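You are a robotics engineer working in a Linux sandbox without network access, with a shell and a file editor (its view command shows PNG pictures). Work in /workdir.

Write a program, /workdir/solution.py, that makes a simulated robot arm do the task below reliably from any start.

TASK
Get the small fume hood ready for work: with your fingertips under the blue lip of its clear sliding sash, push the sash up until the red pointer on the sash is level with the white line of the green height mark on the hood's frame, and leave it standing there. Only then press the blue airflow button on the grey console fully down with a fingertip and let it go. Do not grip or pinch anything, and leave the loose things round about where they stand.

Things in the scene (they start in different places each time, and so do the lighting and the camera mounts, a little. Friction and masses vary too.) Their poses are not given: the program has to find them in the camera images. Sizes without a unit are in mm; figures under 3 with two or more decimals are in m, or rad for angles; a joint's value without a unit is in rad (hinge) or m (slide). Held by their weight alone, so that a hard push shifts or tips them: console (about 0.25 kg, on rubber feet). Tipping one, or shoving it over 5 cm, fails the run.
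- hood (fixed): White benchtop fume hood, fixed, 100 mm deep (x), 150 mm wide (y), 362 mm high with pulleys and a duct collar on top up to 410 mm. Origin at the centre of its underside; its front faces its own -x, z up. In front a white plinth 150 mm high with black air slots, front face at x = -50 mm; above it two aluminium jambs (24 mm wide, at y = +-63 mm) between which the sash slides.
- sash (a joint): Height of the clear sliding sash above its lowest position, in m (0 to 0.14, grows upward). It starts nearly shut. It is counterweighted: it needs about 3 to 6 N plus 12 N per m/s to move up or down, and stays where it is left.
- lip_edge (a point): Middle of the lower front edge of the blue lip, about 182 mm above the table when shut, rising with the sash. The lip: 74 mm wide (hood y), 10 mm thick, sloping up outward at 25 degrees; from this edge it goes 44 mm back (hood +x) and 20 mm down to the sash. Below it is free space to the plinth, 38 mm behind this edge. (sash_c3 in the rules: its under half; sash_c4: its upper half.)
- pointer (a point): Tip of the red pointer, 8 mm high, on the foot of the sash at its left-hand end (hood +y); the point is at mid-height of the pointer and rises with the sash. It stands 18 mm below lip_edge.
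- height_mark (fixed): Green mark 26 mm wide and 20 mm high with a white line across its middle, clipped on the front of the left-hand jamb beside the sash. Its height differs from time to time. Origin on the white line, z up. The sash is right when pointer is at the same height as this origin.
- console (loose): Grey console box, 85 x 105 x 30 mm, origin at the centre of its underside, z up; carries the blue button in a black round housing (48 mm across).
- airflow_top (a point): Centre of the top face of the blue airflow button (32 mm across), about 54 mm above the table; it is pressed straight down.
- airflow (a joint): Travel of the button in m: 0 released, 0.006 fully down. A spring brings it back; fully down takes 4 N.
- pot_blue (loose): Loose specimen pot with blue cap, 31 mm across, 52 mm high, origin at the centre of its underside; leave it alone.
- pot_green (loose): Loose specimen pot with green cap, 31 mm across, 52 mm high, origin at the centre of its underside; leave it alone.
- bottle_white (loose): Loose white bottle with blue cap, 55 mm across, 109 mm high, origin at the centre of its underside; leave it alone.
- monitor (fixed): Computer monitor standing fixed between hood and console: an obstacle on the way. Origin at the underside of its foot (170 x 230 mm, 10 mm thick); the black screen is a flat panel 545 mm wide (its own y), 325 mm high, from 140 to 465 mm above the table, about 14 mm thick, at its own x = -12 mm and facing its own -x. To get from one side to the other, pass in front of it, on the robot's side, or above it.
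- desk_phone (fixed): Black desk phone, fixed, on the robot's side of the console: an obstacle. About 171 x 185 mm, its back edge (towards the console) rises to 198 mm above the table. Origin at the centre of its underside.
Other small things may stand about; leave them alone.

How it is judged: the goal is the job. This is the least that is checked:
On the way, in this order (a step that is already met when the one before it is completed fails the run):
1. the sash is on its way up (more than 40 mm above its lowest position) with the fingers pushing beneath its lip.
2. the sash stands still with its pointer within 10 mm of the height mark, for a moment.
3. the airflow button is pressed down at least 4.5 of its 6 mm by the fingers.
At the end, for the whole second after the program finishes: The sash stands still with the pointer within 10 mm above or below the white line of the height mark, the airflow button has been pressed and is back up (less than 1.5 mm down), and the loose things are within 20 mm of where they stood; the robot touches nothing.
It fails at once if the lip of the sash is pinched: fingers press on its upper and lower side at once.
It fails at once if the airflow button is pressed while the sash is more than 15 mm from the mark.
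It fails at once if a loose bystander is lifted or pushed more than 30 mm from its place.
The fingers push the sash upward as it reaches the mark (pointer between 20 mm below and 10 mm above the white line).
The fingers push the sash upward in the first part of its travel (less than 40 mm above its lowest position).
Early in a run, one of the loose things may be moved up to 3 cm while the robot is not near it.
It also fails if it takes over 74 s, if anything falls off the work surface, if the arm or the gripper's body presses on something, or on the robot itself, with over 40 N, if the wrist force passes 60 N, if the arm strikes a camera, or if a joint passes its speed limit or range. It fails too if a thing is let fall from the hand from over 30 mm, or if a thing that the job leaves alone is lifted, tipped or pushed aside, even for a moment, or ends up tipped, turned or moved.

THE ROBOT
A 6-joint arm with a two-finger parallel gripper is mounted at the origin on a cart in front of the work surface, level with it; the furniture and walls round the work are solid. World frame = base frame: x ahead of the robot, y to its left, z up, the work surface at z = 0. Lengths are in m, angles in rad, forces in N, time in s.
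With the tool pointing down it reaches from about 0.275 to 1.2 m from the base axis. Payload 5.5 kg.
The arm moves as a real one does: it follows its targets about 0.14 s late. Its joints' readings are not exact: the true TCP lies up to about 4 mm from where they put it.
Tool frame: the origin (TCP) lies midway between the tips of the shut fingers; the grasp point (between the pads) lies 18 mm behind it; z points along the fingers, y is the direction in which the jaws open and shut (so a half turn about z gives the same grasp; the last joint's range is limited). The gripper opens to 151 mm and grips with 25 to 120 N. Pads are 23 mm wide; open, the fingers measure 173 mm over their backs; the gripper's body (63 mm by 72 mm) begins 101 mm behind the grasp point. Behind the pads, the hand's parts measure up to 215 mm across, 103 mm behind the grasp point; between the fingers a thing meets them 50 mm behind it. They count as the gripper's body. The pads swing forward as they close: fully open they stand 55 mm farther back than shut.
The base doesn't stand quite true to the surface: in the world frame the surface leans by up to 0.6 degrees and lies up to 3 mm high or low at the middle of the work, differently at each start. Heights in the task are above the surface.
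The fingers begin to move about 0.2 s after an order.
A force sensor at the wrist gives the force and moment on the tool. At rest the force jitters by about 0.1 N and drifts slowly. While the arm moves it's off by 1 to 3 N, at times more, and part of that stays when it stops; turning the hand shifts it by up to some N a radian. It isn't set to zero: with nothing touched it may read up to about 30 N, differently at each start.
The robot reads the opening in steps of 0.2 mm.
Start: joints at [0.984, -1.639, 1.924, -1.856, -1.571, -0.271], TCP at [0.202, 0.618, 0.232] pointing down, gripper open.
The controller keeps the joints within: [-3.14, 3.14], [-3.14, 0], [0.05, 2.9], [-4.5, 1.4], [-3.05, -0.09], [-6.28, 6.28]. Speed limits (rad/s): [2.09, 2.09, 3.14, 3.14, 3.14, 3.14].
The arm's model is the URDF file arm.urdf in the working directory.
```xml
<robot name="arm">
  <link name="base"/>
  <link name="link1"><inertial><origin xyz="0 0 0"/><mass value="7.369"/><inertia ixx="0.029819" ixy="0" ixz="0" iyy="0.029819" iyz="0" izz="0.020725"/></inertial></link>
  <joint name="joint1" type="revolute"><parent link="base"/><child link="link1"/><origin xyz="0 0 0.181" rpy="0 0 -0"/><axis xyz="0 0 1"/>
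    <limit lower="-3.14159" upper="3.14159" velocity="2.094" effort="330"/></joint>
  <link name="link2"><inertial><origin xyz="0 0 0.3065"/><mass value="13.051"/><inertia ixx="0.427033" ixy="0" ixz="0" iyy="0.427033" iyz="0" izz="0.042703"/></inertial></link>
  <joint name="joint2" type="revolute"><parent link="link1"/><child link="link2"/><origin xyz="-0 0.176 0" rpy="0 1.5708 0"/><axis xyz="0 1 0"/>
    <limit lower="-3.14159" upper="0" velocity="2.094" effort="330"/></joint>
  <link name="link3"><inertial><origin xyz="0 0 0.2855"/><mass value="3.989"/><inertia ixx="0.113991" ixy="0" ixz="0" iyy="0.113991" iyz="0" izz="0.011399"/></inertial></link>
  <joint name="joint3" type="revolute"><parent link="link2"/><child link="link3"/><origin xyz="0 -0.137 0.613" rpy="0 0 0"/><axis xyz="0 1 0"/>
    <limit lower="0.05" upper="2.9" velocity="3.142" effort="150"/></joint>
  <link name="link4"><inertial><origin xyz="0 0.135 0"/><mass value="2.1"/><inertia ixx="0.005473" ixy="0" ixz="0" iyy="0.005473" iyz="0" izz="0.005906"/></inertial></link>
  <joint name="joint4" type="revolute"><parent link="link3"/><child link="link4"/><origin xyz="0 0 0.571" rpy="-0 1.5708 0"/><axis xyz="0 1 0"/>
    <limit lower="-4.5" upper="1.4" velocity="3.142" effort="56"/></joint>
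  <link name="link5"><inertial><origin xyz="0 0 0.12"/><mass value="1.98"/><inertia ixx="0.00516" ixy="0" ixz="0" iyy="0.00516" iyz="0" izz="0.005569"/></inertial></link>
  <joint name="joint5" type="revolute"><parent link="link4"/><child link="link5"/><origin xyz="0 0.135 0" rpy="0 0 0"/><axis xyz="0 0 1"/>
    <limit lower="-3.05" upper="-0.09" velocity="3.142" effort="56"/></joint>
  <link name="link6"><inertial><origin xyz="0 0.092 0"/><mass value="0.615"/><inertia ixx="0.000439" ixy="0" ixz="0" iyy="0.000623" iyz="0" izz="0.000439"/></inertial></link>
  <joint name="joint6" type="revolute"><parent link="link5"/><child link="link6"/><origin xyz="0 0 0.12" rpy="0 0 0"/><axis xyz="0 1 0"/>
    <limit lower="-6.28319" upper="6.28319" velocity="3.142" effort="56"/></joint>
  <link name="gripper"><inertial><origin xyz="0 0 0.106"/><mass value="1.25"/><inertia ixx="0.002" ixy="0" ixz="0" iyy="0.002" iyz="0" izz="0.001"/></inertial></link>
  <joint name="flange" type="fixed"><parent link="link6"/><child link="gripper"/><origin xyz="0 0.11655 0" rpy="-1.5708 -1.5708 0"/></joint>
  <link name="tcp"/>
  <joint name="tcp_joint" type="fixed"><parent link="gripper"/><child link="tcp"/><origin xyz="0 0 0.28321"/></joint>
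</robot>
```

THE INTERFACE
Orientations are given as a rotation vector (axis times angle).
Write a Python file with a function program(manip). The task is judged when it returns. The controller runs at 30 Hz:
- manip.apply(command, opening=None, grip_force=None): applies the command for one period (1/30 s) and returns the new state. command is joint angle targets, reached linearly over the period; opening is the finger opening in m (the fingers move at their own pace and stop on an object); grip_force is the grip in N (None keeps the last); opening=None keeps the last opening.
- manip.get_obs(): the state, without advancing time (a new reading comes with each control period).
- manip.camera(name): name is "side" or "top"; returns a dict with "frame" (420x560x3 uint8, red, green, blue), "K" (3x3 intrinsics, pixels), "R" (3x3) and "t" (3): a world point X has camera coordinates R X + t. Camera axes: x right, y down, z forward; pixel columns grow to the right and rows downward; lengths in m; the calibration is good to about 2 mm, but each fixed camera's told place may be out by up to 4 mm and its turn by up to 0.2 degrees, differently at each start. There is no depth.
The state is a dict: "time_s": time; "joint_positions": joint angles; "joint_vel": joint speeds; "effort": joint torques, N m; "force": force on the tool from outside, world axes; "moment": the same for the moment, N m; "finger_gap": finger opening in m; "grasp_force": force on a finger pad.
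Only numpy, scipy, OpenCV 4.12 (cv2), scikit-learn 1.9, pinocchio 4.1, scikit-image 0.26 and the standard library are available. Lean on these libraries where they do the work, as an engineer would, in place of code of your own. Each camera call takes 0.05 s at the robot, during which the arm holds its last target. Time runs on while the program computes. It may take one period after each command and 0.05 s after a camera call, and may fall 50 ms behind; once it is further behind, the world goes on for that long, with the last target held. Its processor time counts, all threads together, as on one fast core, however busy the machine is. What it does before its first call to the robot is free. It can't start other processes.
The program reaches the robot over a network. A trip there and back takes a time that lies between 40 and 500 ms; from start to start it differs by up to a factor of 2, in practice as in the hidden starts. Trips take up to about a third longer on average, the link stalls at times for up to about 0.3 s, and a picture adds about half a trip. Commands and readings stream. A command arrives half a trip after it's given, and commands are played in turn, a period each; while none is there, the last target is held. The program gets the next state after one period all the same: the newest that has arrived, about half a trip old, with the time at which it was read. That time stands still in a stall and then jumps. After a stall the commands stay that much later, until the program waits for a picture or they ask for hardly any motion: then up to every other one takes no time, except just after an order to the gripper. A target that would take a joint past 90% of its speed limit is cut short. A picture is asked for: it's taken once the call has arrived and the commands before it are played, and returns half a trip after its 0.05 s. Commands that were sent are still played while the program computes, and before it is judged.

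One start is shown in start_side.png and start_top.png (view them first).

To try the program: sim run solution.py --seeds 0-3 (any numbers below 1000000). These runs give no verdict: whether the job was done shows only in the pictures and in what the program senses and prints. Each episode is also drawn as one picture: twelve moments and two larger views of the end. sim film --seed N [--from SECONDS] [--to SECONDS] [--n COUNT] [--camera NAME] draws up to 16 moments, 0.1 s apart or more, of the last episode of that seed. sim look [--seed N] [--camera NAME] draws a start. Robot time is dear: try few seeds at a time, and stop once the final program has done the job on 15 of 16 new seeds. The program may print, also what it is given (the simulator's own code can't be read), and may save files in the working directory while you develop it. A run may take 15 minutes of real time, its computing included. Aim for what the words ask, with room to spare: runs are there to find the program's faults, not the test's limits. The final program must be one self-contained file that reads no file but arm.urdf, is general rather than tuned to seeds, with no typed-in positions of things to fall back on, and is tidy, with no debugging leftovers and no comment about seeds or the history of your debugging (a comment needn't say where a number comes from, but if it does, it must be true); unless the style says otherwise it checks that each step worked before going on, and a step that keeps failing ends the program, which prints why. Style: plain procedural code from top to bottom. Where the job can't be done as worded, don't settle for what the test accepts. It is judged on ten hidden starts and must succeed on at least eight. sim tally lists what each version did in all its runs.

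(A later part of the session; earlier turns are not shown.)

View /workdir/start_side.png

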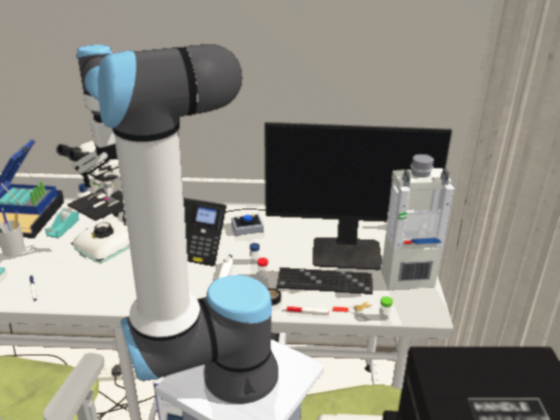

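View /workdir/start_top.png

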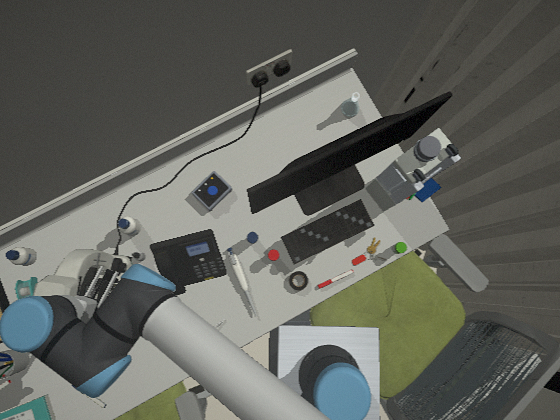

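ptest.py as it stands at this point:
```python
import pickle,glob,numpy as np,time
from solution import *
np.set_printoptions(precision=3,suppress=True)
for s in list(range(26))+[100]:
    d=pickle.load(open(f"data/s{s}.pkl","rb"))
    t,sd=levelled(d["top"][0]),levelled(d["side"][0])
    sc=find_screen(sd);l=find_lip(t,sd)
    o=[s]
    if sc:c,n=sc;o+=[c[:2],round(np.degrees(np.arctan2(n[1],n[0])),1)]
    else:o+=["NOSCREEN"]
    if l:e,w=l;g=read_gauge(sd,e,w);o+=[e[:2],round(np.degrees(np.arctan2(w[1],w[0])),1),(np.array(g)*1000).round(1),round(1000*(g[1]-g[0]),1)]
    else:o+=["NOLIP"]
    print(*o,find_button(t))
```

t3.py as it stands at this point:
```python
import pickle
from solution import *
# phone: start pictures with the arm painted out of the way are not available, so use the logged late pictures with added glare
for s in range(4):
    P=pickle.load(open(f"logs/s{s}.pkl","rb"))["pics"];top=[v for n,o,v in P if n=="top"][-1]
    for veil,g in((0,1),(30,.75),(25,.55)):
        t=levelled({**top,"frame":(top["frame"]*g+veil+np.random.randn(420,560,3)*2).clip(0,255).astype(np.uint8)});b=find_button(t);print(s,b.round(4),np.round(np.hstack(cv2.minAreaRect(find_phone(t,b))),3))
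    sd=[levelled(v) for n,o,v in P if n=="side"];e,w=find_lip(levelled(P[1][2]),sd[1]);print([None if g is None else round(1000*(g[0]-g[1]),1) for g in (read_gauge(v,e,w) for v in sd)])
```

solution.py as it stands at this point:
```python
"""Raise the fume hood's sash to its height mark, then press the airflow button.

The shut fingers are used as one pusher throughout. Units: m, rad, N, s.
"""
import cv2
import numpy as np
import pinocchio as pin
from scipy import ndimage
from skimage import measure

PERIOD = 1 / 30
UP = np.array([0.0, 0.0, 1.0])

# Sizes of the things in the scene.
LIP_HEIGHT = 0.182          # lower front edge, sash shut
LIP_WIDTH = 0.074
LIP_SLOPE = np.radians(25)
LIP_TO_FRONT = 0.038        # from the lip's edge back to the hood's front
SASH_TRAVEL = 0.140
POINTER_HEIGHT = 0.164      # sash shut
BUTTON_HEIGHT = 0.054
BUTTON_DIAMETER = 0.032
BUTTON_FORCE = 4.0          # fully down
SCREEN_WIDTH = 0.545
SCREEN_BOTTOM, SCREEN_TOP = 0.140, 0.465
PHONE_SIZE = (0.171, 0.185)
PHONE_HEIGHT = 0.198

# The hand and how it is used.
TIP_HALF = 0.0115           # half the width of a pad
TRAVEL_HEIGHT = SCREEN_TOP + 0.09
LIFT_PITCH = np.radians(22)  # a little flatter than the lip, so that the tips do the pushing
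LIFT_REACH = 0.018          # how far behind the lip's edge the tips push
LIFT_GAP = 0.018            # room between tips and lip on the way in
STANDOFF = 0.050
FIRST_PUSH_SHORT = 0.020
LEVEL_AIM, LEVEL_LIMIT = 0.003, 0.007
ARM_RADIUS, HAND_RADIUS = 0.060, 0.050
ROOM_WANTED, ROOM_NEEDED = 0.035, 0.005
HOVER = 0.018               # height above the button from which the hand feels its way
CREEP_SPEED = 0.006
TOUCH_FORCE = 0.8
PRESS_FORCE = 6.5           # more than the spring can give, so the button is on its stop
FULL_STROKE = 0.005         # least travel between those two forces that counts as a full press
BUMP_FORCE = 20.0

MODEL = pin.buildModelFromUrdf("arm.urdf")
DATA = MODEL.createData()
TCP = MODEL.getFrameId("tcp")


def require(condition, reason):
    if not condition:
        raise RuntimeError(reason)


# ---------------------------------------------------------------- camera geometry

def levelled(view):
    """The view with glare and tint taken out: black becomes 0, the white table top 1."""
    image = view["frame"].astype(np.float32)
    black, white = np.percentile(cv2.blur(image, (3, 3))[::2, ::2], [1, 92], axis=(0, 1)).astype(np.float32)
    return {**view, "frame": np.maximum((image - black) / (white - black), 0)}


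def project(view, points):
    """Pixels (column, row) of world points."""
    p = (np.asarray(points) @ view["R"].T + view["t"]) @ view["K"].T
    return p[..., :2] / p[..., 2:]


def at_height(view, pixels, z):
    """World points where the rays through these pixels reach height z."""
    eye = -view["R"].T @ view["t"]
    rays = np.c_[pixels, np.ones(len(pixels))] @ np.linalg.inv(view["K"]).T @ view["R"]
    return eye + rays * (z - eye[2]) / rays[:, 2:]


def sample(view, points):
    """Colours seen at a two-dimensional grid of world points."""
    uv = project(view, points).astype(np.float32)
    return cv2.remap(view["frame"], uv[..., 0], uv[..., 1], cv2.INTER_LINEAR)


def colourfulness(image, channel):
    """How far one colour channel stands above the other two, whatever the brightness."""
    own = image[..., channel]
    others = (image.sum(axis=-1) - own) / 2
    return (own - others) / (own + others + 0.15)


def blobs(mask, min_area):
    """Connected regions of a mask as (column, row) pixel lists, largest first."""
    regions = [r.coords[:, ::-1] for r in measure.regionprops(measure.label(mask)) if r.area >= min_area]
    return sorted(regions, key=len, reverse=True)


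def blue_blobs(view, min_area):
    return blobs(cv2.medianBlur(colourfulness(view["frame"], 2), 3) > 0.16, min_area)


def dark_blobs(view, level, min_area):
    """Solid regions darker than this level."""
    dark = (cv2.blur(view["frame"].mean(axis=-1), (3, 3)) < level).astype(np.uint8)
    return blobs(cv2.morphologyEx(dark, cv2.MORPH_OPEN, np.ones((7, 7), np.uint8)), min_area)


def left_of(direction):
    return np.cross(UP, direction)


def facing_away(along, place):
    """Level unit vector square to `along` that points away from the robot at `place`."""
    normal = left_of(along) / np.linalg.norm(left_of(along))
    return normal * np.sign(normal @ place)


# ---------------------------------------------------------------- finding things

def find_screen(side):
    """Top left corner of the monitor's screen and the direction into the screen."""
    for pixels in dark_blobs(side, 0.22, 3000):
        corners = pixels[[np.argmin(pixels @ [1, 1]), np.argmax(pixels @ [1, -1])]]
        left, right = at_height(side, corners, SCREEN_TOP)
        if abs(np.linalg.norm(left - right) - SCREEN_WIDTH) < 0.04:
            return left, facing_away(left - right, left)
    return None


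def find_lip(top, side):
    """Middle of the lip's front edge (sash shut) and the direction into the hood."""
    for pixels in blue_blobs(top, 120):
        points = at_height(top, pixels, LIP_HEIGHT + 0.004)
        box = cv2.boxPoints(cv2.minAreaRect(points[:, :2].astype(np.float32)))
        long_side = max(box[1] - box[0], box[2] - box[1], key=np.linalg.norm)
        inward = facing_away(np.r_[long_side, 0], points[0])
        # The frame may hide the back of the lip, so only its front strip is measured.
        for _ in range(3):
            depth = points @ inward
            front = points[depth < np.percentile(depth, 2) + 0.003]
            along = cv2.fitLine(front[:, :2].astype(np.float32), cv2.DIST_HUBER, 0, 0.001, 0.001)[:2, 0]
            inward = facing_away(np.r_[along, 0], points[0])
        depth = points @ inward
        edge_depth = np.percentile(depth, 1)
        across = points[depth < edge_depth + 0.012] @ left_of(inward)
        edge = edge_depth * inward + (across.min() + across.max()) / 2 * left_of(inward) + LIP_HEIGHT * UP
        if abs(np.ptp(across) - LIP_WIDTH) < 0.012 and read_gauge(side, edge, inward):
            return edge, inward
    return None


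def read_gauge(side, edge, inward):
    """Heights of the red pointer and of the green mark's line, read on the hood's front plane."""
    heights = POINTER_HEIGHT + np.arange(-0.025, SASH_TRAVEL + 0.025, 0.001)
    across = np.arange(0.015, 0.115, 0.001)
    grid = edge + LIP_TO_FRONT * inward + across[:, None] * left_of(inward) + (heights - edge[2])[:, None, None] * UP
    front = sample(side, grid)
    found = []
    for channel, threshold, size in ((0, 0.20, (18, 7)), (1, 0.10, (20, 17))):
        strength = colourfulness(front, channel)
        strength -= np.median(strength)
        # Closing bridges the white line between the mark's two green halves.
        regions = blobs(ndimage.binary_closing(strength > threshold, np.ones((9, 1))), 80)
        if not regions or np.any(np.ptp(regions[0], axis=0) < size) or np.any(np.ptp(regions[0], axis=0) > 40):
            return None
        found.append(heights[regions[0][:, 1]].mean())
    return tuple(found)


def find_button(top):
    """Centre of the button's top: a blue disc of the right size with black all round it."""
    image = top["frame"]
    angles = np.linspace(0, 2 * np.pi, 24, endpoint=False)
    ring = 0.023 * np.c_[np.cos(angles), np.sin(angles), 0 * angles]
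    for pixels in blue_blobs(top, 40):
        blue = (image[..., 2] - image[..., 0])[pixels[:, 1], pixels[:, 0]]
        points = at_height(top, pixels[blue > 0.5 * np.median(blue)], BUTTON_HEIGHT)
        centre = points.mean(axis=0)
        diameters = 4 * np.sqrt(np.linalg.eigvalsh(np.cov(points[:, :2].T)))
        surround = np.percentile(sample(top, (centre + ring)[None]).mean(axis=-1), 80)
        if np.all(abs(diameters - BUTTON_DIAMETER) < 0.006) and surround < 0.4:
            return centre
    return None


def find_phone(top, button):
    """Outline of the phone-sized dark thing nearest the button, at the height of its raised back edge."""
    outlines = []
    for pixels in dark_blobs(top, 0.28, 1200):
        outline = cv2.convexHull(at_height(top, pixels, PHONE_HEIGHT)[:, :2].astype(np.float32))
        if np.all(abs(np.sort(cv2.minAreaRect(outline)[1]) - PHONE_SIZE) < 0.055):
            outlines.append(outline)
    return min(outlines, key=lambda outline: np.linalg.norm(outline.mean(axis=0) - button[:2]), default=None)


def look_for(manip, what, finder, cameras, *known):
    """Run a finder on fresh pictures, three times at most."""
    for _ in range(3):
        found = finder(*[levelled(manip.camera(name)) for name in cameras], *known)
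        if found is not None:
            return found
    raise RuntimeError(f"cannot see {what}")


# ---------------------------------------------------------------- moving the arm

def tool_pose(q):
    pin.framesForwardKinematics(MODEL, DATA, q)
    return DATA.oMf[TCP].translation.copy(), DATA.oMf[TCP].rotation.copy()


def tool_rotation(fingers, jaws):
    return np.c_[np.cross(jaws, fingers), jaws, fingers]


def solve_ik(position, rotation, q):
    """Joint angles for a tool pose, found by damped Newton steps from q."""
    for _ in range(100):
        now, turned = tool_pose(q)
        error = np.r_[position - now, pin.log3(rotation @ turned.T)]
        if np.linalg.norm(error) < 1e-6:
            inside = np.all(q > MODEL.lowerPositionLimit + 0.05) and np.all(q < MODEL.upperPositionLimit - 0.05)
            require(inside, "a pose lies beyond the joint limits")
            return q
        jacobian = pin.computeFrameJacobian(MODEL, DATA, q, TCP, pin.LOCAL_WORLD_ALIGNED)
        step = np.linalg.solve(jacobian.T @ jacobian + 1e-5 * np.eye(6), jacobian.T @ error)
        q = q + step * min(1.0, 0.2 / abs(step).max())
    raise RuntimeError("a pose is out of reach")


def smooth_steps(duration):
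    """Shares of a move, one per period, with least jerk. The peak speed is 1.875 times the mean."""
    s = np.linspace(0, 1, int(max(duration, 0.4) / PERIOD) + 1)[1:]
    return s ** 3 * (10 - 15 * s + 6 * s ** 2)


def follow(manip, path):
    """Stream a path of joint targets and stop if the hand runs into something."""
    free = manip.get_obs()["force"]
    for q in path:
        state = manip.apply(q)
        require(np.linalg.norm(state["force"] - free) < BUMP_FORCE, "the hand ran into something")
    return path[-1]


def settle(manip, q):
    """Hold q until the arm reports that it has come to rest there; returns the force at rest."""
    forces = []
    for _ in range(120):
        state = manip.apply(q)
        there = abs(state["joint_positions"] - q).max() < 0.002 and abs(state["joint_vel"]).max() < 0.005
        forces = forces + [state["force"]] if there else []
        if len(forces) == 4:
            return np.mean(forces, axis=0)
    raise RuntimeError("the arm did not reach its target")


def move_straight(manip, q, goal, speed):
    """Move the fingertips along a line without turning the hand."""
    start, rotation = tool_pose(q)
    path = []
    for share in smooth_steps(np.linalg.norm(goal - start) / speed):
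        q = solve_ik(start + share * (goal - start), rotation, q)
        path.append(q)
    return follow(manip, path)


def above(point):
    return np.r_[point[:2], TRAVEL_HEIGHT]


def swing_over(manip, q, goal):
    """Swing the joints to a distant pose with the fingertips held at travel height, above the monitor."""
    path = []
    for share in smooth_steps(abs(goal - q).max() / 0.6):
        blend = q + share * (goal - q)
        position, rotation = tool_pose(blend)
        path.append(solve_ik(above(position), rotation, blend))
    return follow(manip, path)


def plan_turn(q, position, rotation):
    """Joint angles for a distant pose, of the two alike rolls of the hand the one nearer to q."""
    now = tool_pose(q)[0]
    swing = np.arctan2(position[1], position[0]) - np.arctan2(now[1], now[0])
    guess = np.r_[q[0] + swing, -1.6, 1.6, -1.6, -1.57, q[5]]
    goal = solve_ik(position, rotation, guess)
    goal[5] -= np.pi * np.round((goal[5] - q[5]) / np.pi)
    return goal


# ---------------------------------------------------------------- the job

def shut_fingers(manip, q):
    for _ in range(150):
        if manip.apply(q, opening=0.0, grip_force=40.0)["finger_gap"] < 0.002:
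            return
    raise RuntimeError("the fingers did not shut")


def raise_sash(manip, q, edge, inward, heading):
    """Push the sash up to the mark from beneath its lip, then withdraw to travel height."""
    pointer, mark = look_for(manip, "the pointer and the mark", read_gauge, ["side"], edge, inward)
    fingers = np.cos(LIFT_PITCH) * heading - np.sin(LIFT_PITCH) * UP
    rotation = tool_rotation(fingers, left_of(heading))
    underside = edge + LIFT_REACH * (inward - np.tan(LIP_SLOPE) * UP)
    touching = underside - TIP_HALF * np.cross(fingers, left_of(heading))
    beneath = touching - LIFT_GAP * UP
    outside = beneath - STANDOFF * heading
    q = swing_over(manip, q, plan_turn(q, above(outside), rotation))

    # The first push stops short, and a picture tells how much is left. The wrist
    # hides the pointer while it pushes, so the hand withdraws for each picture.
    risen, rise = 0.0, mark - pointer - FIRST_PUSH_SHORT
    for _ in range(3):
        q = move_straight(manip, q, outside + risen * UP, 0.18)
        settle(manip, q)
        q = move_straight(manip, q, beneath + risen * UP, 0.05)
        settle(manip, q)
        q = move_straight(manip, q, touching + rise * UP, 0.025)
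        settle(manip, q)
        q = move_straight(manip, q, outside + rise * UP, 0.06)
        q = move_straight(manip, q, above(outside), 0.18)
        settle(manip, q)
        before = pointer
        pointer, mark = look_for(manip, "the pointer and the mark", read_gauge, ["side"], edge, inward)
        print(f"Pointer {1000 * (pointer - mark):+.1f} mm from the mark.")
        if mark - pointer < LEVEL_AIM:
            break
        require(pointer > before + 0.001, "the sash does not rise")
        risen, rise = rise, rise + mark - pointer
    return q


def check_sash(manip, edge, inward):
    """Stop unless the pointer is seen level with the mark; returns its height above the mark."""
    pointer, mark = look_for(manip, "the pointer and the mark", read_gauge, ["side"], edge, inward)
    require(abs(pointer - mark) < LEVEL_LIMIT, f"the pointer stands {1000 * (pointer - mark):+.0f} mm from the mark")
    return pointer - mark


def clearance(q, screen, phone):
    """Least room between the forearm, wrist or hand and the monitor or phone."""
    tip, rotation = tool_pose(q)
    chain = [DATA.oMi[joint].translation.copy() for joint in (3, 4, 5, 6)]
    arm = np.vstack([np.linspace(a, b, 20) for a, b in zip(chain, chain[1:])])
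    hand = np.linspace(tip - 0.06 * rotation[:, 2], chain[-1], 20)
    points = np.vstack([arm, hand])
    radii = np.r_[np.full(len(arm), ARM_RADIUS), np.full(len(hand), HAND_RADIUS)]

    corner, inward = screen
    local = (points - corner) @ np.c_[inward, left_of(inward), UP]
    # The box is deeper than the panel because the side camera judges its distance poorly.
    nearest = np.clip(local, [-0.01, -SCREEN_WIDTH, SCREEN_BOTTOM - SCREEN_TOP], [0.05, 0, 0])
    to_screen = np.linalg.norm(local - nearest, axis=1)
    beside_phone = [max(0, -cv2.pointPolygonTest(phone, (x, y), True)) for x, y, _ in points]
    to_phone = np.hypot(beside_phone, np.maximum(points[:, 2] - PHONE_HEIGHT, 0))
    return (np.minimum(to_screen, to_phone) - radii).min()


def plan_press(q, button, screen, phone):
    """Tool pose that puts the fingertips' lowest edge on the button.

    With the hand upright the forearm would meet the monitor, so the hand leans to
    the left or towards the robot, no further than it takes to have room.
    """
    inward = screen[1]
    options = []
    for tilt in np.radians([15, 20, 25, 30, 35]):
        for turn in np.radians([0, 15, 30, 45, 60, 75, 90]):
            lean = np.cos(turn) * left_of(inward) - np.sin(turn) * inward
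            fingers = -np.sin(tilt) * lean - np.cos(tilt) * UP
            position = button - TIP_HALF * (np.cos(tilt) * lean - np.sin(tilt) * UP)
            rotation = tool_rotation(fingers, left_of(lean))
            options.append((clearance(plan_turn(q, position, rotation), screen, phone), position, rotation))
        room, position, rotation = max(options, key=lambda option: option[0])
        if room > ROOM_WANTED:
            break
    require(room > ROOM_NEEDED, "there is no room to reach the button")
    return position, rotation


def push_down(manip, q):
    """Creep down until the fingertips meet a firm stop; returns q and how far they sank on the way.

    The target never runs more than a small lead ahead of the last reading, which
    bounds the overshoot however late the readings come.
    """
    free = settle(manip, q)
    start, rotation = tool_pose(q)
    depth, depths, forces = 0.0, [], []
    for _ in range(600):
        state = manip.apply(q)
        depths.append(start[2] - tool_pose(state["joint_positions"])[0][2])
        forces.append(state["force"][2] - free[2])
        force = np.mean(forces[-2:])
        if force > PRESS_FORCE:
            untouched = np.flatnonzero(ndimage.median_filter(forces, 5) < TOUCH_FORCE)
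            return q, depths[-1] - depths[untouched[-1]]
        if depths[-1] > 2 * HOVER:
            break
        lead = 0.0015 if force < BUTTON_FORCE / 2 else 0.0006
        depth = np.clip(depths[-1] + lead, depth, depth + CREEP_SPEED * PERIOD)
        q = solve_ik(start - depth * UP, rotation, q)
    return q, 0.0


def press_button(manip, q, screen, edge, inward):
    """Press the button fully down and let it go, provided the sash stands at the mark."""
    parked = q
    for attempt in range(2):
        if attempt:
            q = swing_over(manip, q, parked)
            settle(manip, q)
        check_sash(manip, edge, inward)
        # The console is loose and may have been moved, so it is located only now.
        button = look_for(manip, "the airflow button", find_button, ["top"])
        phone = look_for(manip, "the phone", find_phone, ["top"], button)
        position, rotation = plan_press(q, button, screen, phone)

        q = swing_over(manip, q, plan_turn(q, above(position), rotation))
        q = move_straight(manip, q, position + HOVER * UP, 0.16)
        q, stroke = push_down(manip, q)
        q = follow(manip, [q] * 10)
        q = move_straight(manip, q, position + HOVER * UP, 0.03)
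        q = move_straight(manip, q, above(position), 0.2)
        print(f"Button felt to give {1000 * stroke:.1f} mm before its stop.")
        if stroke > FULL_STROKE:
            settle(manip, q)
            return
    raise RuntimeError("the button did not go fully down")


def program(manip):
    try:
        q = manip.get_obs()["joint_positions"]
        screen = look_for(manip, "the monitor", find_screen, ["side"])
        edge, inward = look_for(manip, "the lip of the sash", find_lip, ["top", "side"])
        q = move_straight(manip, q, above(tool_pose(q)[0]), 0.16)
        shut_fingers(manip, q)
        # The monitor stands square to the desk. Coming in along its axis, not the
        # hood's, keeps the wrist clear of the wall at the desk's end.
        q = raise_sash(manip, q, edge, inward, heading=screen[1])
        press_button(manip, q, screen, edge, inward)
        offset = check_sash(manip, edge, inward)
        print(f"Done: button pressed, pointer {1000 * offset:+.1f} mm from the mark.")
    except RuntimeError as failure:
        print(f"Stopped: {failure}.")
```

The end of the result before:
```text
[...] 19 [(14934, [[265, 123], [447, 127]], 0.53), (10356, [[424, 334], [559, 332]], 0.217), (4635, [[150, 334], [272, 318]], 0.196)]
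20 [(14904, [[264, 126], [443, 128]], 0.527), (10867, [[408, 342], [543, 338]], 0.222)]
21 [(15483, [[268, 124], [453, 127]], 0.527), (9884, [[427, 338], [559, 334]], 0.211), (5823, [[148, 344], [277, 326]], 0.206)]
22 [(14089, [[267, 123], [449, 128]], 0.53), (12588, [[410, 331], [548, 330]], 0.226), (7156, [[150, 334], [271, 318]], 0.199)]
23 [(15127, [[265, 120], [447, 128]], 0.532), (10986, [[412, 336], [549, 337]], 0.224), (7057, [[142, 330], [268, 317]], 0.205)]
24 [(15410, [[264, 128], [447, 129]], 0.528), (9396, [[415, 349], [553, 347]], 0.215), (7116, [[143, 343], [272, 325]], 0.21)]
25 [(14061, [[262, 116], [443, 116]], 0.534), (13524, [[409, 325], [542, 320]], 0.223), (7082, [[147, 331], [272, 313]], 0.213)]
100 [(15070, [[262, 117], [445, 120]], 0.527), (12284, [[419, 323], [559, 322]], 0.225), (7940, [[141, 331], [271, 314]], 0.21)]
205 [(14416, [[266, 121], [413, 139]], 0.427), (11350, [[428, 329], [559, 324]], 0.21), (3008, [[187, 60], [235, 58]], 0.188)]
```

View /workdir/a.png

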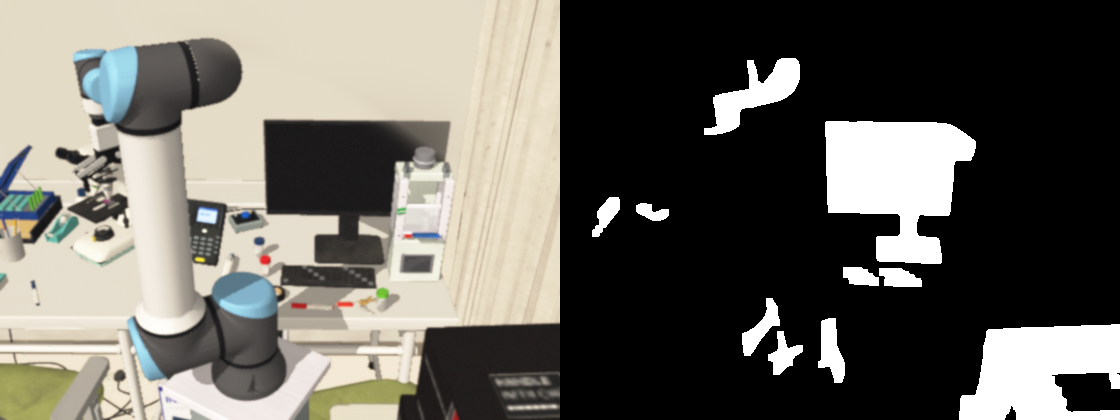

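```bash
cd /workdir; cat > ed.py <<'E'
s=open("solution.py").read()
a=s.index("def dark_blobs");b=s.index("def left_of")
s=s[:a]+'''def dark_blobs(view, min_area):
    """Solid dark regions, each with its level: the darkest first, then paler ones, as glare lightens black."""
    grey = cv2.blur(view["frame"].mean(axis=-1), (3, 3))
    for level in (0.25, 0.35, 0.45, 0.55, 0.65):
        solid = cv2.morphologyEx((grey < level).astype(np.uint8), cv2.MORPH_OPEN, np.ones((7, 7), np.uint8))
        for pixels in blobs(solid, min_area):
            yield pixels, level


'''+s[b:]
a=s.index("    for pixels in dark_blobs(side");b=s.index("def find_lip")
s=s[:a]+'''    for pixels, level in dark_blobs(side, 3000):
        corners = pixels[[np.argmin(pixels @ [1, 1]), np.argmax(pixels @ [1, -1])]]
        left, right = at_height(side, corners, SCREEN_TOP)
        panel = np.linspace(left, right, 30) - np.linspace(0, SCREEN_TOP - SCREEN_BOTTOM, 20)[:, None, None] * UP
        dark_share = np.mean(sample(side, panel).mean(axis=-1) < level)
        if abs(np.linalg.norm(left - right) - SCREEN_WIDTH) < 0.03 and dark_share > 0.7:
            return left, facing_away(left - right, left)
    return None


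'''+s[b:]
a=s.index("def find_phone");b=s.index("def look_for")
s=s[:a]+'''def find_phone(top, button):
    """Outline of the phone-sized dark thing near the button, at the height of its raised back edge."""
    for pixels, _ in dark_blobs(top, 1200):
        outline = cv2.convexHull(at_height(top, pixels, PHONE_HEIGHT)[:, :2].astype(np.float32))
        centre, sides, _ = cv2.minAreaRect(outline)
        if np.all(abs(np.sort(sides) - PHONE_SIZE) < 0.04) and np.linalg.norm(centre - button[:2]) < 0.4:
            return outline
    return None


'''+s[b:]
open("solution.py","w").write(s)
E
python ed.py; sed -i 's/+\[100\]/+[100,205]/' ptest.py; python ptest.py; python t3.py | grep -v float; sim run solution.py --seeds 205 --film;  sim run solution.py --seeds 100
```

```text
0 [0.472 0.239] 27.1 [ 0.529 -0.259] 26.6 [165.5 256.2] 90.7 [0.583 0.392 0.054]
1 [0.482 0.236] 27.5 [ 0.54  -0.253] 43.8 [168.1 270.6] 102.5 [0.538 0.395 0.054]
2 [0.488 0.25 ] 27.2 [ 0.515 -0.257] 28.8 [169.6 241.1] 71.5 [0.57  0.381 0.054]
3 [0.464 0.232] 29.2 [ 0.516 -0.277] 37.3 [173.4 252.9] 79.4 [0.543 0.367 0.054]
4 [0.482 0.245] 28.1 [ 0.537 -0.253] 27.3 [179.2 276.3] 97.1 [0.558 0.398 0.054]
5 [0.488 0.245] 26.8 [ 0.535 -0.245] 31.1 [164.  251.7] 87.6 [0.578 0.383 0.054]
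6 [0.502 0.25 ] 27.0 [ 0.56 -0.26] 39.8 [178.  262.3] 84.3 [0.547 0.401 0.054]
7 [0.481 0.25 ] 27.9 [ 0.533 -0.247] 30.9 [174.3 229.1] 54.8 [0.56  0.367 0.054]
8 [0.479 0.236] 28.6 [ 0.529 -0.254] 42.0 [162.2 251.5] 89.3 [0.557 0.362 0.054]
9 [0.471 0.247] 28.3 [ 0.557 -0.271] 43.9 [161.1 274.2] 113.2 [0.561 0.378 0.054]
10 [0.481 0.245] 27.2 [ 0.543 -0.261] 28.4 [169.4 266.5] 97.2 [0.58  0.395 0.054]
11 [0.473 0.243] 29.5 [ 0.535 -0.249] 36.8 [174.4 286.3] 111.8 [0.559 0.359 0.054]
12 [0.472 0.251] 29.7 [ 0.514 -0.241] 29.3 [179.8 268.4] 88.6 [0.573 0.352 0.054]
13 [0.481 0.239] 26.8 [ 0.53 -0.24] 31.9 [160.  256.5] 96.5 [0.574 0.365 0.054]
14 [0.466 0.24 ] 29.9 [ 0.555 -0.277] 45.5 [168.2 270.5] 102.3 [0.568 0.362 0.054]
15 [0.463 0.232] 27.5 [ 0.529 -0.239] 26.3 [160.2 258.6] 98.5 [0.578 0.393 0.054]
16 [0.486 0.249] 29.2 [ 0.529 -0.264] 33.7 [173.9 287.7] 113.9 [0.569 0.356 0.054]
17 [0.472 0.236] 27.9 [ 0.538 -0.269] 33.1 [171.2 249. ] 77.8 [0.536 0.365 0.054]
18 [0.486 0.25 ] 27.8 [ 0.518 -0.24 ] 27.5 [172.3 265.7] 93.4 [0.547 0.369 0.054]
19 [0.482 0.243] 27.9 [ 0.52  -0.233] 27.0 [166.4 270.4] 104.0 [0.577 0.405 0.054]
20 [0.478 0.242] 29.6 [ 0.522 -0.272] 36.4 [180.7 241.3] 60.6 [0.555 0.38  0.054]
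21 [0.47 0.24] 28.4 [ 0.547 -0.268] 41.4 [160.8 249.7] 89.0 [0.552 0.363 0.054]
22 [0.48  0.241] 27.6 [ 0.527 -0.275] 40.2 [163.7 277.4] 113.8 [0.562 0.38  0.054]
23 [0.483 0.248] 28.6 [ 0.532 -0.253] 27.8 [176.8 243. ] 66.2 [0.559 0.371 0.054]
24 [0.478 0.238] 27.7 [ 0.521 -0.262] 37.4 [170.3 273.4] 103.2 [0.571 0.392 0.054]
25 [0.489 0.252] 27.7 [ 0.513 -0.273] 36.2 [173.  292.1] 119.1 [0.544 0.389 0.054]
100 [0.473 0.239] 27.5 [ 0.536 -0.255] 26.8 [170.6 268.9] 98.2 [0.546 0.396 0.054]
205 [0.483 0.249] 26.8 [ 0.54  -0.263] 30.9 [169.8 255.4] 85.6 [0.577 0.398 0.054]
0 [0.5859 0.3749 0.054 ] [ 0.336  0.422  0.15   0.177 16.455]
0 [0.5855 0.3751 0.054 ] [ 0.336  0.422  0.15   0.177 16.455]
0 [0.5857 0.375  0.054 ] [ 0.339  0.421  0.152  0.174 19.518]
1 [0.561  0.3846 0.054 ] [ 0.331  0.426  0.149  0.176 16.022]
1 [0.561  0.3846 0.054 ] [ 0.331  0.426  0.149  0.176 16.022]
1 [0.561  0.3846 0.054 ] [ 0.331  0.426  0.149  0.176 16.022]
2 [0.5846 0.3912 0.054 ] [ 0.341  0.42   0.155  0.173 21.776]
2 [0.5845 0.391  0.054 ] [ 0.334  0.423  0.152  0.174 15.935]
2 [0.5845 0.391  0.054 ] [ 0.334  0.423  0.152  0.174 15.935]
3 [0.564  0.3582 0.054 ] [ 0.33   0.417  0.15   0.176 16.089]
3 [0.5638 0.3581 0.054 ] [ 0.33   0.417  0.15   0.176 16.089]
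3 [0.564  0.3582 0.054 ] [ 0.33   0.417  0.15   0.176 16.089]
seed 205: ran (48.73 s)
  peaks (forces smoothed over 0.04 s; joint_speed as a share of its limit): {'wrist_N': 8.92, 'joint_speed': 0.54}
  printed:
    Pointer -24.2 mm from the mark.
    Pointer +0.7 mm from the mark.
    Button felt to give 6.5 mm before its stop.
    Done: button pressed, pointer +0.3 mm from the mark.
seed 205 drawn, picture: /workdir/pics/film_45_205.png
1 run
seed 100: ran (48.83 s)
  peaks (forces smoothed over 0.04 s; joint_speed as a share of its limit): {'wrist_N': 9.33, 'joint_speed': 0.54}
  printed:
    Pointer -30.0 mm from the mark.
    Pointer -0.0 mm from the mark.
    Button felt to give 6.5 mm before its stop.
    Done: button pressed, pointer -0.1 mm from the mark.
seed 100 drawn, picture: /workdir/pics/film_46_100.png
1 run
```

View /workdir/pics/film_45_205.png

```bash
cd /workdir; cat solution.py
```

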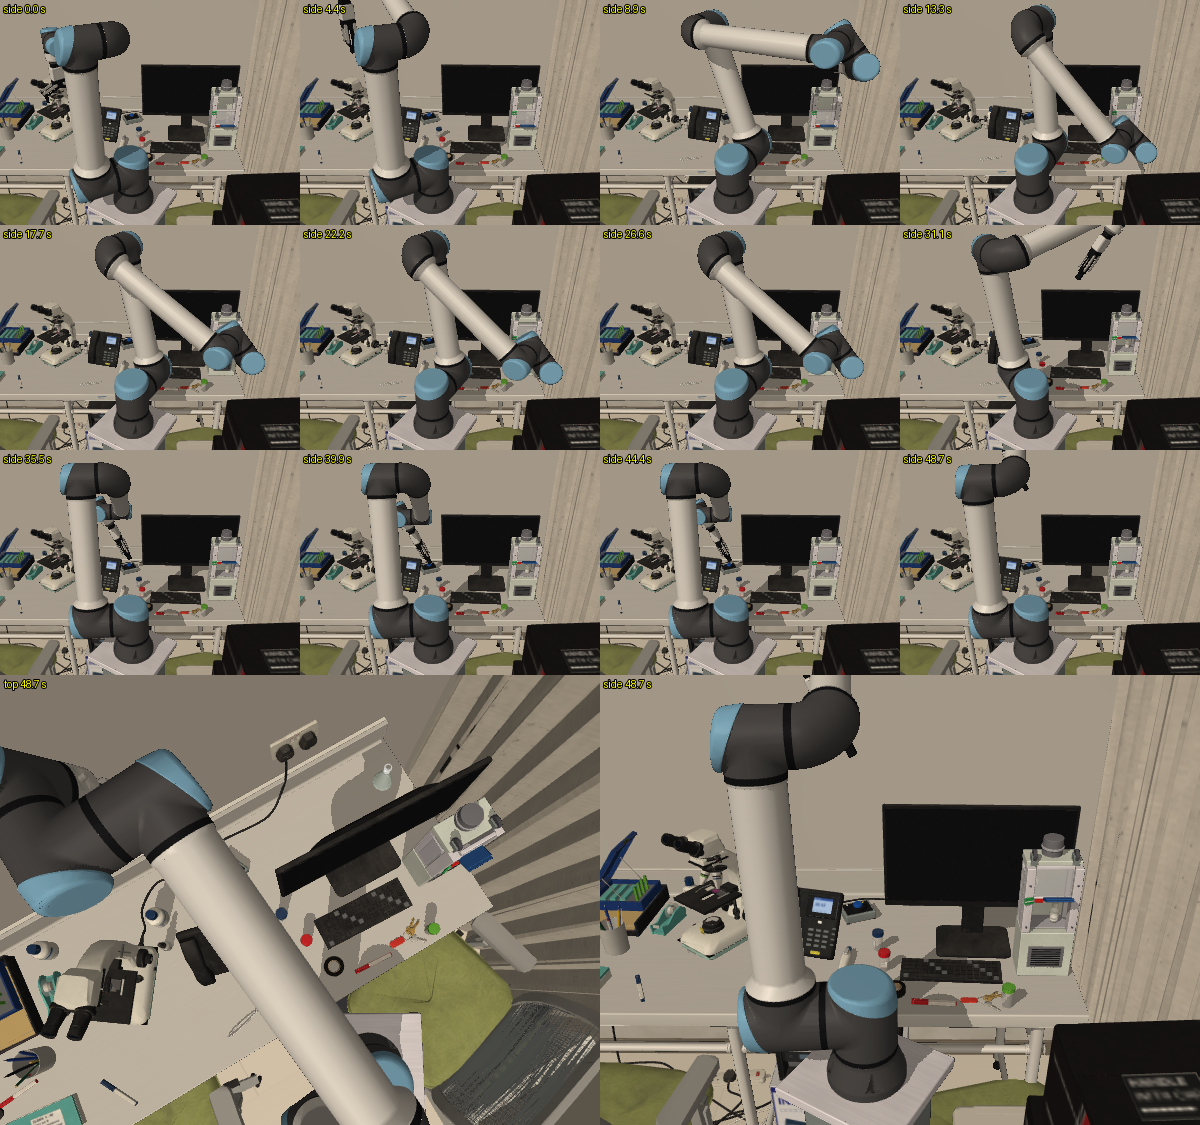

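```text
"""Raise the fume hood's sash to its height mark, then press the airflow button.

The shut fingers are used as one pusher throughout. Units: m, rad, N, s.
"""
import cv2
import numpy as np
import pinocchio as pin
from scipy import ndimage
from skimage import measure

PERIOD = 1 / 30
UP = np.array([0.0, 0.0, 1.0])

# Sizes of the things in the scene.
LIP_HEIGHT = 0.182          # lower front edge, sash shut
LIP_WIDTH = 0.074
LIP_SLOPE = np.radians(25)
LIP_TO_FRONT = 0.038        # from the lip's edge back to the hood's front
SASH_TRAVEL = 0.140
POINTER_HEIGHT = 0.164      # sash shut
BUTTON_HEIGHT = 0.054
BUTTON_DIAMETER = 0.032
BUTTON_FORCE = 4.0          # fully down
SCREEN_WIDTH = 0.545
SCREEN_BOTTOM, SCREEN_TOP = 0.140, 0.465
PHONE_SIZE = (0.171, 0.185)
PHONE_HEIGHT = 0.198

# The hand and how it is used.
TIP_HALF = 0.0115           # half the width of a pad
TRAVEL_HEIGHT = SCREEN_TOP + 0.09
LIFT_PITCH = np.radians(22)  # a little flatter than the lip, so that the tips do the pushing
LIFT_REACH = 0.018          # how far behind the lip's edge the tips push
LIFT_GAP = 0.018            # room between tips and lip on the way in
STANDOFF = 0.050
FIRST_PUSH_SHORT = 0.020
LEVEL_AIM, LEVEL_LIMIT = 0.003, 0.007
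ARM_RADIUS, HAND_RADIUS = 0.060, 0.050
ROOM_WANTED, ROOM_NEEDED = 0.035, 0.005
HOVER = 0.018               # height above the button from which the hand feels its way
CREEP_SPEED = 0.006
TOUCH_FORCE = 0.8
PRESS_FORCE = 6.5           # more than the spring can give, so the button is on its stop
FULL_STROKE = 0.005         # least travel between those two forces that counts as a full press
BUMP_FORCE = 20.0

MODEL = pin.buildModelFromUrdf("arm.urdf")
DATA = MODEL.createData()
TCP = MODEL.getFrameId("tcp")


def require(condition, reason):
    if not condition:
        raise RuntimeError(reason)


# ---------------------------------------------------------------- camera geometry

def levelled(view):
    """The view with glare and tint taken out: black becomes 0, the white table top 1."""
    image = view["frame"].astype(np.float32)
    black, white = np.percentile(cv2.blur(image, (3, 3))[::2, ::2], [1, 92], axis=(0, 1)).astype(np.float32)
    return {**view, "frame": np.maximum((image - black) / (white - black), 0)}


def project(view, points):
    """Pixels (column, row) of world points."""
    p = (np.asarray(points) @ view["R"].T + view["t"]) @ view["K"].T
    return p[..., :2] / p[..., 2:]


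def at_height(view, pixels, z):
    """World points where the rays through these pixels reach height z."""
    eye = -view["R"].T @ view["t"]
    rays = np.c_[pixels, np.ones(len(pixels))] @ np.linalg.inv(view["K"]).T @ view["R"]
    return eye + rays * (z - eye[2]) / rays[:, 2:]


def sample(view, points):
    """Colours seen at a two-dimensional grid of world points."""
    uv = project(view, points).astype(np.float32)
    return cv2.remap(view["frame"], uv[..., 0], uv[..., 1], cv2.INTER_LINEAR)


def colourfulness(image, channel):
    """How far one colour channel stands above the other two, whatever the brightness."""
    own = image[..., channel]
    others = (image.sum(axis=-1) - own) / 2
    return (own - others) / (own + others + 0.15)


def blobs(mask, min_area):
    """Connected regions of a mask as (column, row) pixel lists, largest first."""
    regions = [r.coords[:, ::-1] for r in measure.regionprops(measure.label(mask)) if r.area >= min_area]
    return sorted(regions, key=len, reverse=True)


def blue_blobs(view, min_area):
    return blobs(cv2.medianBlur(colourfulness(view["frame"], 2), 3) > 0.16, min_area)


def dark_blobs(view, min_area):
    """Solid dark regions, each with its level: the darkest first, then paler ones, as glare lightens black."""
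    grey = cv2.blur(view["frame"].mean(axis=-1), (3, 3))
    for level in (0.25, 0.35, 0.45, 0.55, 0.65):
        solid = cv2.morphologyEx((grey < level).astype(np.uint8), cv2.MORPH_OPEN, np.ones((7, 7), np.uint8))
        for pixels in blobs(solid, min_area):
            yield pixels, level


def left_of(direction):
    return np.cross(UP, direction)


def facing_away(along, place):
    """Level unit vector square to `along` that points away from the robot at `place`."""
    normal = left_of(along) / np.linalg.norm(left_of(along))
    return normal * np.sign(normal @ place)


# ---------------------------------------------------------------- finding things

def find_screen(side):
    """Top left corner of the monitor's screen and the direction into the screen."""
    for pixels, level in dark_blobs(side, 3000):
        corners = pixels[[np.argmin(pixels @ [1, 1]), np.argmax(pixels @ [1, -1])]]
        left, right = at_height(side, corners, SCREEN_TOP)
        panel = np.linspace(left, right, 30) - np.linspace(0, SCREEN_TOP - SCREEN_BOTTOM, 20)[:, None, None] * UP
        dark_share = np.mean(sample(side, panel).mean(axis=-1) < level)
        if abs(np.linalg.norm(left - right) - SCREEN_WIDTH) < 0.03 and dark_share > 0.7:
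            return left, facing_away(left - right, left)
    return None


def find_lip(top, side):
    """Middle of the lip's front edge (sash shut) and the direction into the hood."""
    for pixels in blue_blobs(top, 120):
        points = at_height(top, pixels, LIP_HEIGHT + 0.004)
        box = cv2.boxPoints(cv2.minAreaRect(points[:, :2].astype(np.float32)))
        long_side = max(box[1] - box[0], box[2] - box[1], key=np.linalg.norm)
        inward = facing_away(np.r_[long_side, 0], points[0])
        # The frame may hide the back of the lip, so only its front strip is measured.
        for _ in range(3):
            depth = points @ inward
            front = points[depth < np.percentile(depth, 2) + 0.003]
            along = cv2.fitLine(front[:, :2].astype(np.float32), cv2.DIST_HUBER, 0, 0.001, 0.001)[:2, 0]
            inward = facing_away(np.r_[along, 0], points[0])
        depth = points @ inward
        edge_depth = np.percentile(depth, 1)
        across = points[depth < edge_depth + 0.012] @ left_of(inward)
        edge = edge_depth * inward + (across.min() + across.max()) / 2 * left_of(inward) + LIP_HEIGHT * UP
        if abs(np.ptp(across) - LIP_WIDTH) < 0.012 and read_gauge(side, edge, inward):
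            return edge, inward
    return None


def read_gauge(side, edge, inward):
    """Heights of the red pointer and of the green mark's line, read on the hood's front plane."""
    heights = POINTER_HEIGHT + np.arange(-0.025, SASH_TRAVEL + 0.025, 0.001)
    across = np.arange(0.015, 0.115, 0.001)
    grid = edge + LIP_TO_FRONT * inward + across[:, None] * left_of(inward) + (heights - edge[2])[:, None, None] * UP
    front = sample(side, grid)
    found = []
    for channel, threshold, size in ((0, 0.20, (18, 7)), (1, 0.10, (20, 17))):
        strength = colourfulness(front, channel)
        strength -= np.median(strength)
        # Closing bridges the white line between the mark's two green halves.
        regions = blobs(ndimage.binary_closing(strength > threshold, np.ones((9, 1))), 80)
        if not regions or np.any(np.ptp(regions[0], axis=0) < size) or np.any(np.ptp(regions[0], axis=0) > 40):
            return None
        found.append(heights[regions[0][:, 1]].mean())
    return tuple(found)


def find_button(top):
    """Centre of the button's top: a blue disc of the right size with black all round it."""
    image = top["frame"]
    angles = np.linspace(0, 2 * np.pi, 24, endpoint=False)
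    ring = 0.023 * np.c_[np.cos(angles), np.sin(angles), 0 * angles]
    for pixels in blue_blobs(top, 40):
        blue = (image[..., 2] - image[..., 0])[pixels[:, 1], pixels[:, 0]]
        points = at_height(top, pixels[blue > 0.5 * np.median(blue)], BUTTON_HEIGHT)
        centre = points.mean(axis=0)
        diameters = 4 * np.sqrt(np.linalg.eigvalsh(np.cov(points[:, :2].T)))
        surround = np.percentile(sample(top, (centre + ring)[None]).mean(axis=-1), 80)
        if np.all(abs(diameters - BUTTON_DIAMETER) < 0.006) and surround < 0.4:
            return centre
    return None


def find_phone(top, button):
    """Outline of the phone-sized dark thing near the button, at the height of its raised back edge."""
    for pixels, _ in dark_blobs(top, 1200):
        outline = cv2.convexHull(at_height(top, pixels, PHONE_HEIGHT)[:, :2].astype(np.float32))
        centre, sides, _ = cv2.minAreaRect(outline)
        if np.all(abs(np.sort(sides) - PHONE_SIZE) < 0.04) and np.linalg.norm(centre - button[:2]) < 0.4:
            return outline
    return None


def look_for(manip, what, finder, cameras, *known):
    """Run a finder on fresh pictures, three times at most."""
    for _ in range(3):
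        found = finder(*[levelled(manip.camera(name)) for name in cameras], *known)
        if found is not None:
            return found
    raise RuntimeError(f"cannot see {what}")


# ---------------------------------------------------------------- moving the arm

def tool_pose(q):
    pin.framesForwardKinematics(MODEL, DATA, q)
    return DATA.oMf[TCP].translation.copy(), DATA.oMf[TCP].rotation.copy()


def tool_rotation(fingers, jaws):
    return np.c_[np.cross(jaws, fingers), jaws, fingers]


def solve_ik(position, rotation, q):
    """Joint angles for a tool pose, found by damped Newton steps from q."""
    for _ in range(100):
        now, turned = tool_pose(q)
        error = np.r_[position - now, pin.log3(rotation @ turned.T)]
        if np.linalg.norm(error) < 1e-6:
            inside = np.all(q > MODEL.lowerPositionLimit + 0.05) and np.all(q < MODEL.upperPositionLimit - 0.05)
            require(inside, "a pose lies beyond the joint limits")
            return q
        jacobian = pin.computeFrameJacobian(MODEL, DATA, q, TCP, pin.LOCAL_WORLD_ALIGNED)
        step = np.linalg.solve(jacobian.T @ jacobian + 1e-5 * np.eye(6), jacobian.T @ error)
        q = q + step * min(1.0, 0.2 / abs(step).max())
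    raise RuntimeError("a pose is out of reach")


def smooth_steps(duration):
    """Shares of a move, one per period, with least jerk. The peak speed is 1.875 times the mean."""
    s = np.linspace(0, 1, int(max(duration, 0.4) / PERIOD) + 1)[1:]
    return s ** 3 * (10 - 15 * s + 6 * s ** 2)


def follow(manip, path):
    """Stream a path of joint targets and stop if the hand runs into something."""
    free = manip.get_obs()["force"]
    for q in path:
        state = manip.apply(q)
        require(np.linalg.norm(state["force"] - free) < BUMP_FORCE, "the hand ran into something")
    return path[-1]


def settle(manip, q):
    """Hold q until the arm reports that it has come to rest there; returns the force at rest."""
    forces = []
    for _ in range(120):
        state = manip.apply(q)
        there = abs(state["joint_positions"] - q).max() < 0.002 and abs(state["joint_vel"]).max() < 0.005
        forces = forces + [state["force"]] if there else []
        if len(forces) == 4:
            return np.mean(forces, axis=0)
    raise RuntimeError("the arm did not reach its target")


def move_straight(manip, q, goal, speed):
    """Move the fingertips along a line without turning the hand."""
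    start, rotation = tool_pose(q)
    path = []
    for share in smooth_steps(np.linalg.norm(goal - start) / speed):
        q = solve_ik(start + share * (goal - start), rotation, q)
        path.append(q)
    return follow(manip, path)


def above(point):
    return np.r_[point[:2], TRAVEL_HEIGHT]


def swing_over(manip, q, goal):
    """Swing the joints to a distant pose with the fingertips held at travel height, above the monitor."""
    path = []
    for share in smooth_steps(abs(goal - q).max() / 0.6):
        blend = q + share * (goal - q)
        position, rotation = tool_pose(blend)
        path.append(solve_ik(above(position), rotation, blend))
    return follow(manip, path)


def plan_turn(q, position, rotation):
    """Joint angles for a distant pose, of the two alike rolls of the hand the one nearer to q."""
    now = tool_pose(q)[0]
    swing = np.arctan2(position[1], position[0]) - np.arctan2(now[1], now[0])
    guess = np.r_[q[0] + swing, -1.6, 1.6, -1.6, -1.57, q[5]]
    goal = solve_ik(position, rotation, guess)
    goal[5] -= np.pi * np.round((goal[5] - q[5]) / np.pi)
    return goal


# ---------------------------------------------------------------- the job

def shut_fingers(manip, q):
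    for _ in range(150):
        if manip.apply(q, opening=0.0, grip_force=40.0)["finger_gap"] < 0.002:
            return
    raise RuntimeError("the fingers did not shut")


def raise_sash(manip, q, edge, inward, heading):
    """Push the sash up to the mark from beneath its lip, then withdraw to travel height."""
    pointer, mark = look_for(manip, "the pointer and the mark", read_gauge, ["side"], edge, inward)
    fingers = np.cos(LIFT_PITCH) * heading - np.sin(LIFT_PITCH) * UP
    rotation = tool_rotation(fingers, left_of(heading))
    underside = edge + LIFT_REACH * (inward - np.tan(LIP_SLOPE) * UP)
    touching = underside - TIP_HALF * np.cross(fingers, left_of(heading))
    beneath = touching - LIFT_GAP * UP
    outside = beneath - STANDOFF * heading
    q = swing_over(manip, q, plan_turn(q, above(outside), rotation))

    # The first push stops short, and a picture tells how much is left. The wrist
    # hides the pointer while it pushes, so the hand withdraws for each picture.
    risen, rise = 0.0, mark - pointer - FIRST_PUSH_SHORT
    for _ in range(3):
        q = move_straight(manip, q, outside + risen * UP, 0.18)
        settle(manip, q)
        q = move_straight(manip, q, beneath + risen * UP, 0.05)
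        settle(manip, q)
        q = move_straight(manip, q, touching + rise * UP, 0.025)
        settle(manip, q)
        q = move_straight(manip, q, outside + rise * UP, 0.06)
        q = move_straight(manip, q, above(outside), 0.18)
        settle(manip, q)
        before = pointer
        pointer, mark = look_for(manip, "the pointer and the mark", read_gauge, ["side"], edge, inward)
        print(f"Pointer {1000 * (pointer - mark):+.1f} mm from the mark.")
        if mark - pointer < LEVEL_AIM:
            break
        require(pointer > before + 0.001, "the sash does not rise")
        risen, rise = rise, rise + mark - pointer
    return q


def check_sash(manip, edge, inward):
    """Stop unless the pointer is seen level with the mark; returns its height above the mark."""
    pointer, mark = look_for(manip, "the pointer and the mark", read_gauge, ["side"], edge, inward)
    require(abs(pointer - mark) < LEVEL_LIMIT, f"the pointer stands {1000 * (pointer - mark):+.0f} mm from the mark")
    return pointer - mark


def clearance(q, screen, phone):
    """Least room between the forearm, wrist or hand and the monitor or phone."""
    tip, rotation = tool_pose(q)
    chain = [DATA.oMi[joint].translation.copy() for joint in (3, 4, 5, 6)]
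    arm = np.vstack([np.linspace(a, b, 20) for a, b in zip(chain, chain[1:])])
    hand = np.linspace(tip - 0.06 * rotation[:, 2], chain[-1], 20)
    points = np.vstack([arm, hand])
    radii = np.r_[np.full(len(arm), ARM_RADIUS), np.full(len(hand), HAND_RADIUS)]

    corner, inward = screen
    local = (points - corner) @ np.c_[inward, left_of(inward), UP]
    # The box is deeper than the panel because the side camera judges its distance poorly.
    nearest = np.clip(local, [-0.01, -SCREEN_WIDTH, SCREEN_BOTTOM - SCREEN_TOP], [0.05, 0, 0])
    to_screen = np.linalg.norm(local - nearest, axis=1)
    beside_phone = [max(0, -cv2.pointPolygonTest(phone, (x, y), True)) for x, y, _ in points]
    to_phone = np.hypot(beside_phone, np.maximum(points[:, 2] - PHONE_HEIGHT, 0))
    return (np.minimum(to_screen, to_phone) - radii).min()


def plan_press(q, button, screen, phone):
    """Tool pose that puts the fingertips' lowest edge on the button.

    With the hand upright the forearm would meet the monitor, so the hand leans to
    the left or towards the robot, no further than it takes to have room.
    """
    inward = screen[1]
    options = []
    for tilt in np.radians([15, 20, 25, 30, 35]):
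        for turn in np.radians([0, 15, 30, 45, 60, 75, 90]):
            lean = np.cos(turn) * left_of(inward) - np.sin(turn) * inward
            fingers = -np.sin(tilt) * lean - np.cos(tilt) * UP
            position = button - TIP_HALF * (np.cos(tilt) * lean - np.sin(tilt) * UP)
            rotation = tool_rotation(fingers, left_of(lean))
            options.append((clearance(plan_turn(q, position, rotation), screen, phone), position, rotation))
        room, position, rotation = max(options, key=lambda option: option[0])
        if room > ROOM_WANTED:
            break
    require(room > ROOM_NEEDED, "there is no room to reach the button")
    return position, rotation


def push_down(manip, q):
    """Creep down until the fingertips meet a firm stop; returns q and how far they sank on the way.

    The target never runs more than a small lead ahead of the last reading, which
    bounds the overshoot however late the readings come.
    """
    free = settle(manip, q)
    start, rotation = tool_pose(q)
    depth, depths, forces = 0.0, [], []
    for _ in range(600):
        state = manip.apply(q)
        depths.append(start[2] - tool_pose(state["joint_positions"])[0][2])
        forces.append(state["force"][2] - free[2])
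        force = np.mean(forces[-2:])
        if force > PRESS_FORCE:
            untouched = np.flatnonzero(ndimage.median_filter(forces, 5) < TOUCH_FORCE)
            return q, depths[-1] - depths[untouched[-1]]
        if depths[-1] > 2 * HOVER:
            break
        lead = 0.0015 if force < BUTTON_FORCE / 2 else 0.0006
        depth = np.clip(depths[-1] + lead, depth, depth + CREEP_SPEED * PERIOD)
        q = solve_ik(start - depth * UP, rotation, q)
    return q, 0.0


def press_button(manip, q, screen, edge, inward):
    """Press the button fully down and let it go, provided the sash stands at the mark."""
    parked = q
    for attempt in range(2):
        if attempt:
            q = swing_over(manip, q, parked)
            settle(manip, q)
        check_sash(manip, edge, inward)
        # The console is loose and may have been moved, so it is located only now.
        button = look_for(manip, "the airflow button", find_button, ["top"])
        phone = look_for(manip, "the phone", find_phone, ["top"], button)
        position, rotation = plan_press(q, button, screen, phone)

        q = swing_over(manip, q, plan_turn(q, above(position), rotation))
        q = move_straight(manip, q, position + HOVER * UP, 0.16)
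        q, stroke = push_down(manip, q)
        q = follow(manip, [q] * 10)
        q = move_straight(manip, q, position + HOVER * UP, 0.03)
        q = move_straight(manip, q, above(position), 0.2)
        print(f"Button felt to give {1000 * stroke:.1f} mm before its stop.")
        if stroke > FULL_STROKE:
            settle(manip, q)
            return
    raise RuntimeError("the button did not go fully down")


def program(manip):
    try:
        q = manip.get_obs()["joint_positions"]
        screen = look_for(manip, "the monitor", find_screen, ["side"])
        edge, inward = look_for(manip, "the lip of the sash", find_lip, ["top", "side"])
        q = move_straight(manip, q, above(tool_pose(q)[0]), 0.16)
        shut_fingers(manip, q)
        # The monitor stands square to the desk. Coming in along its axis, not the
        # hood's, keeps the wrist clear of the wall at the desk's end.
        q = raise_sash(manip, q, edge, inward, heading=screen[1])
        press_button(manip, q, screen, edge, inward)
        offset = check_sash(manip, edge, inward)
        print(f"Done: button pressed, pointer {1000 * offset:+.1f} mm from the mark.")
    except RuntimeError as failure:
        print(f"Stopped: {failure}.")
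```

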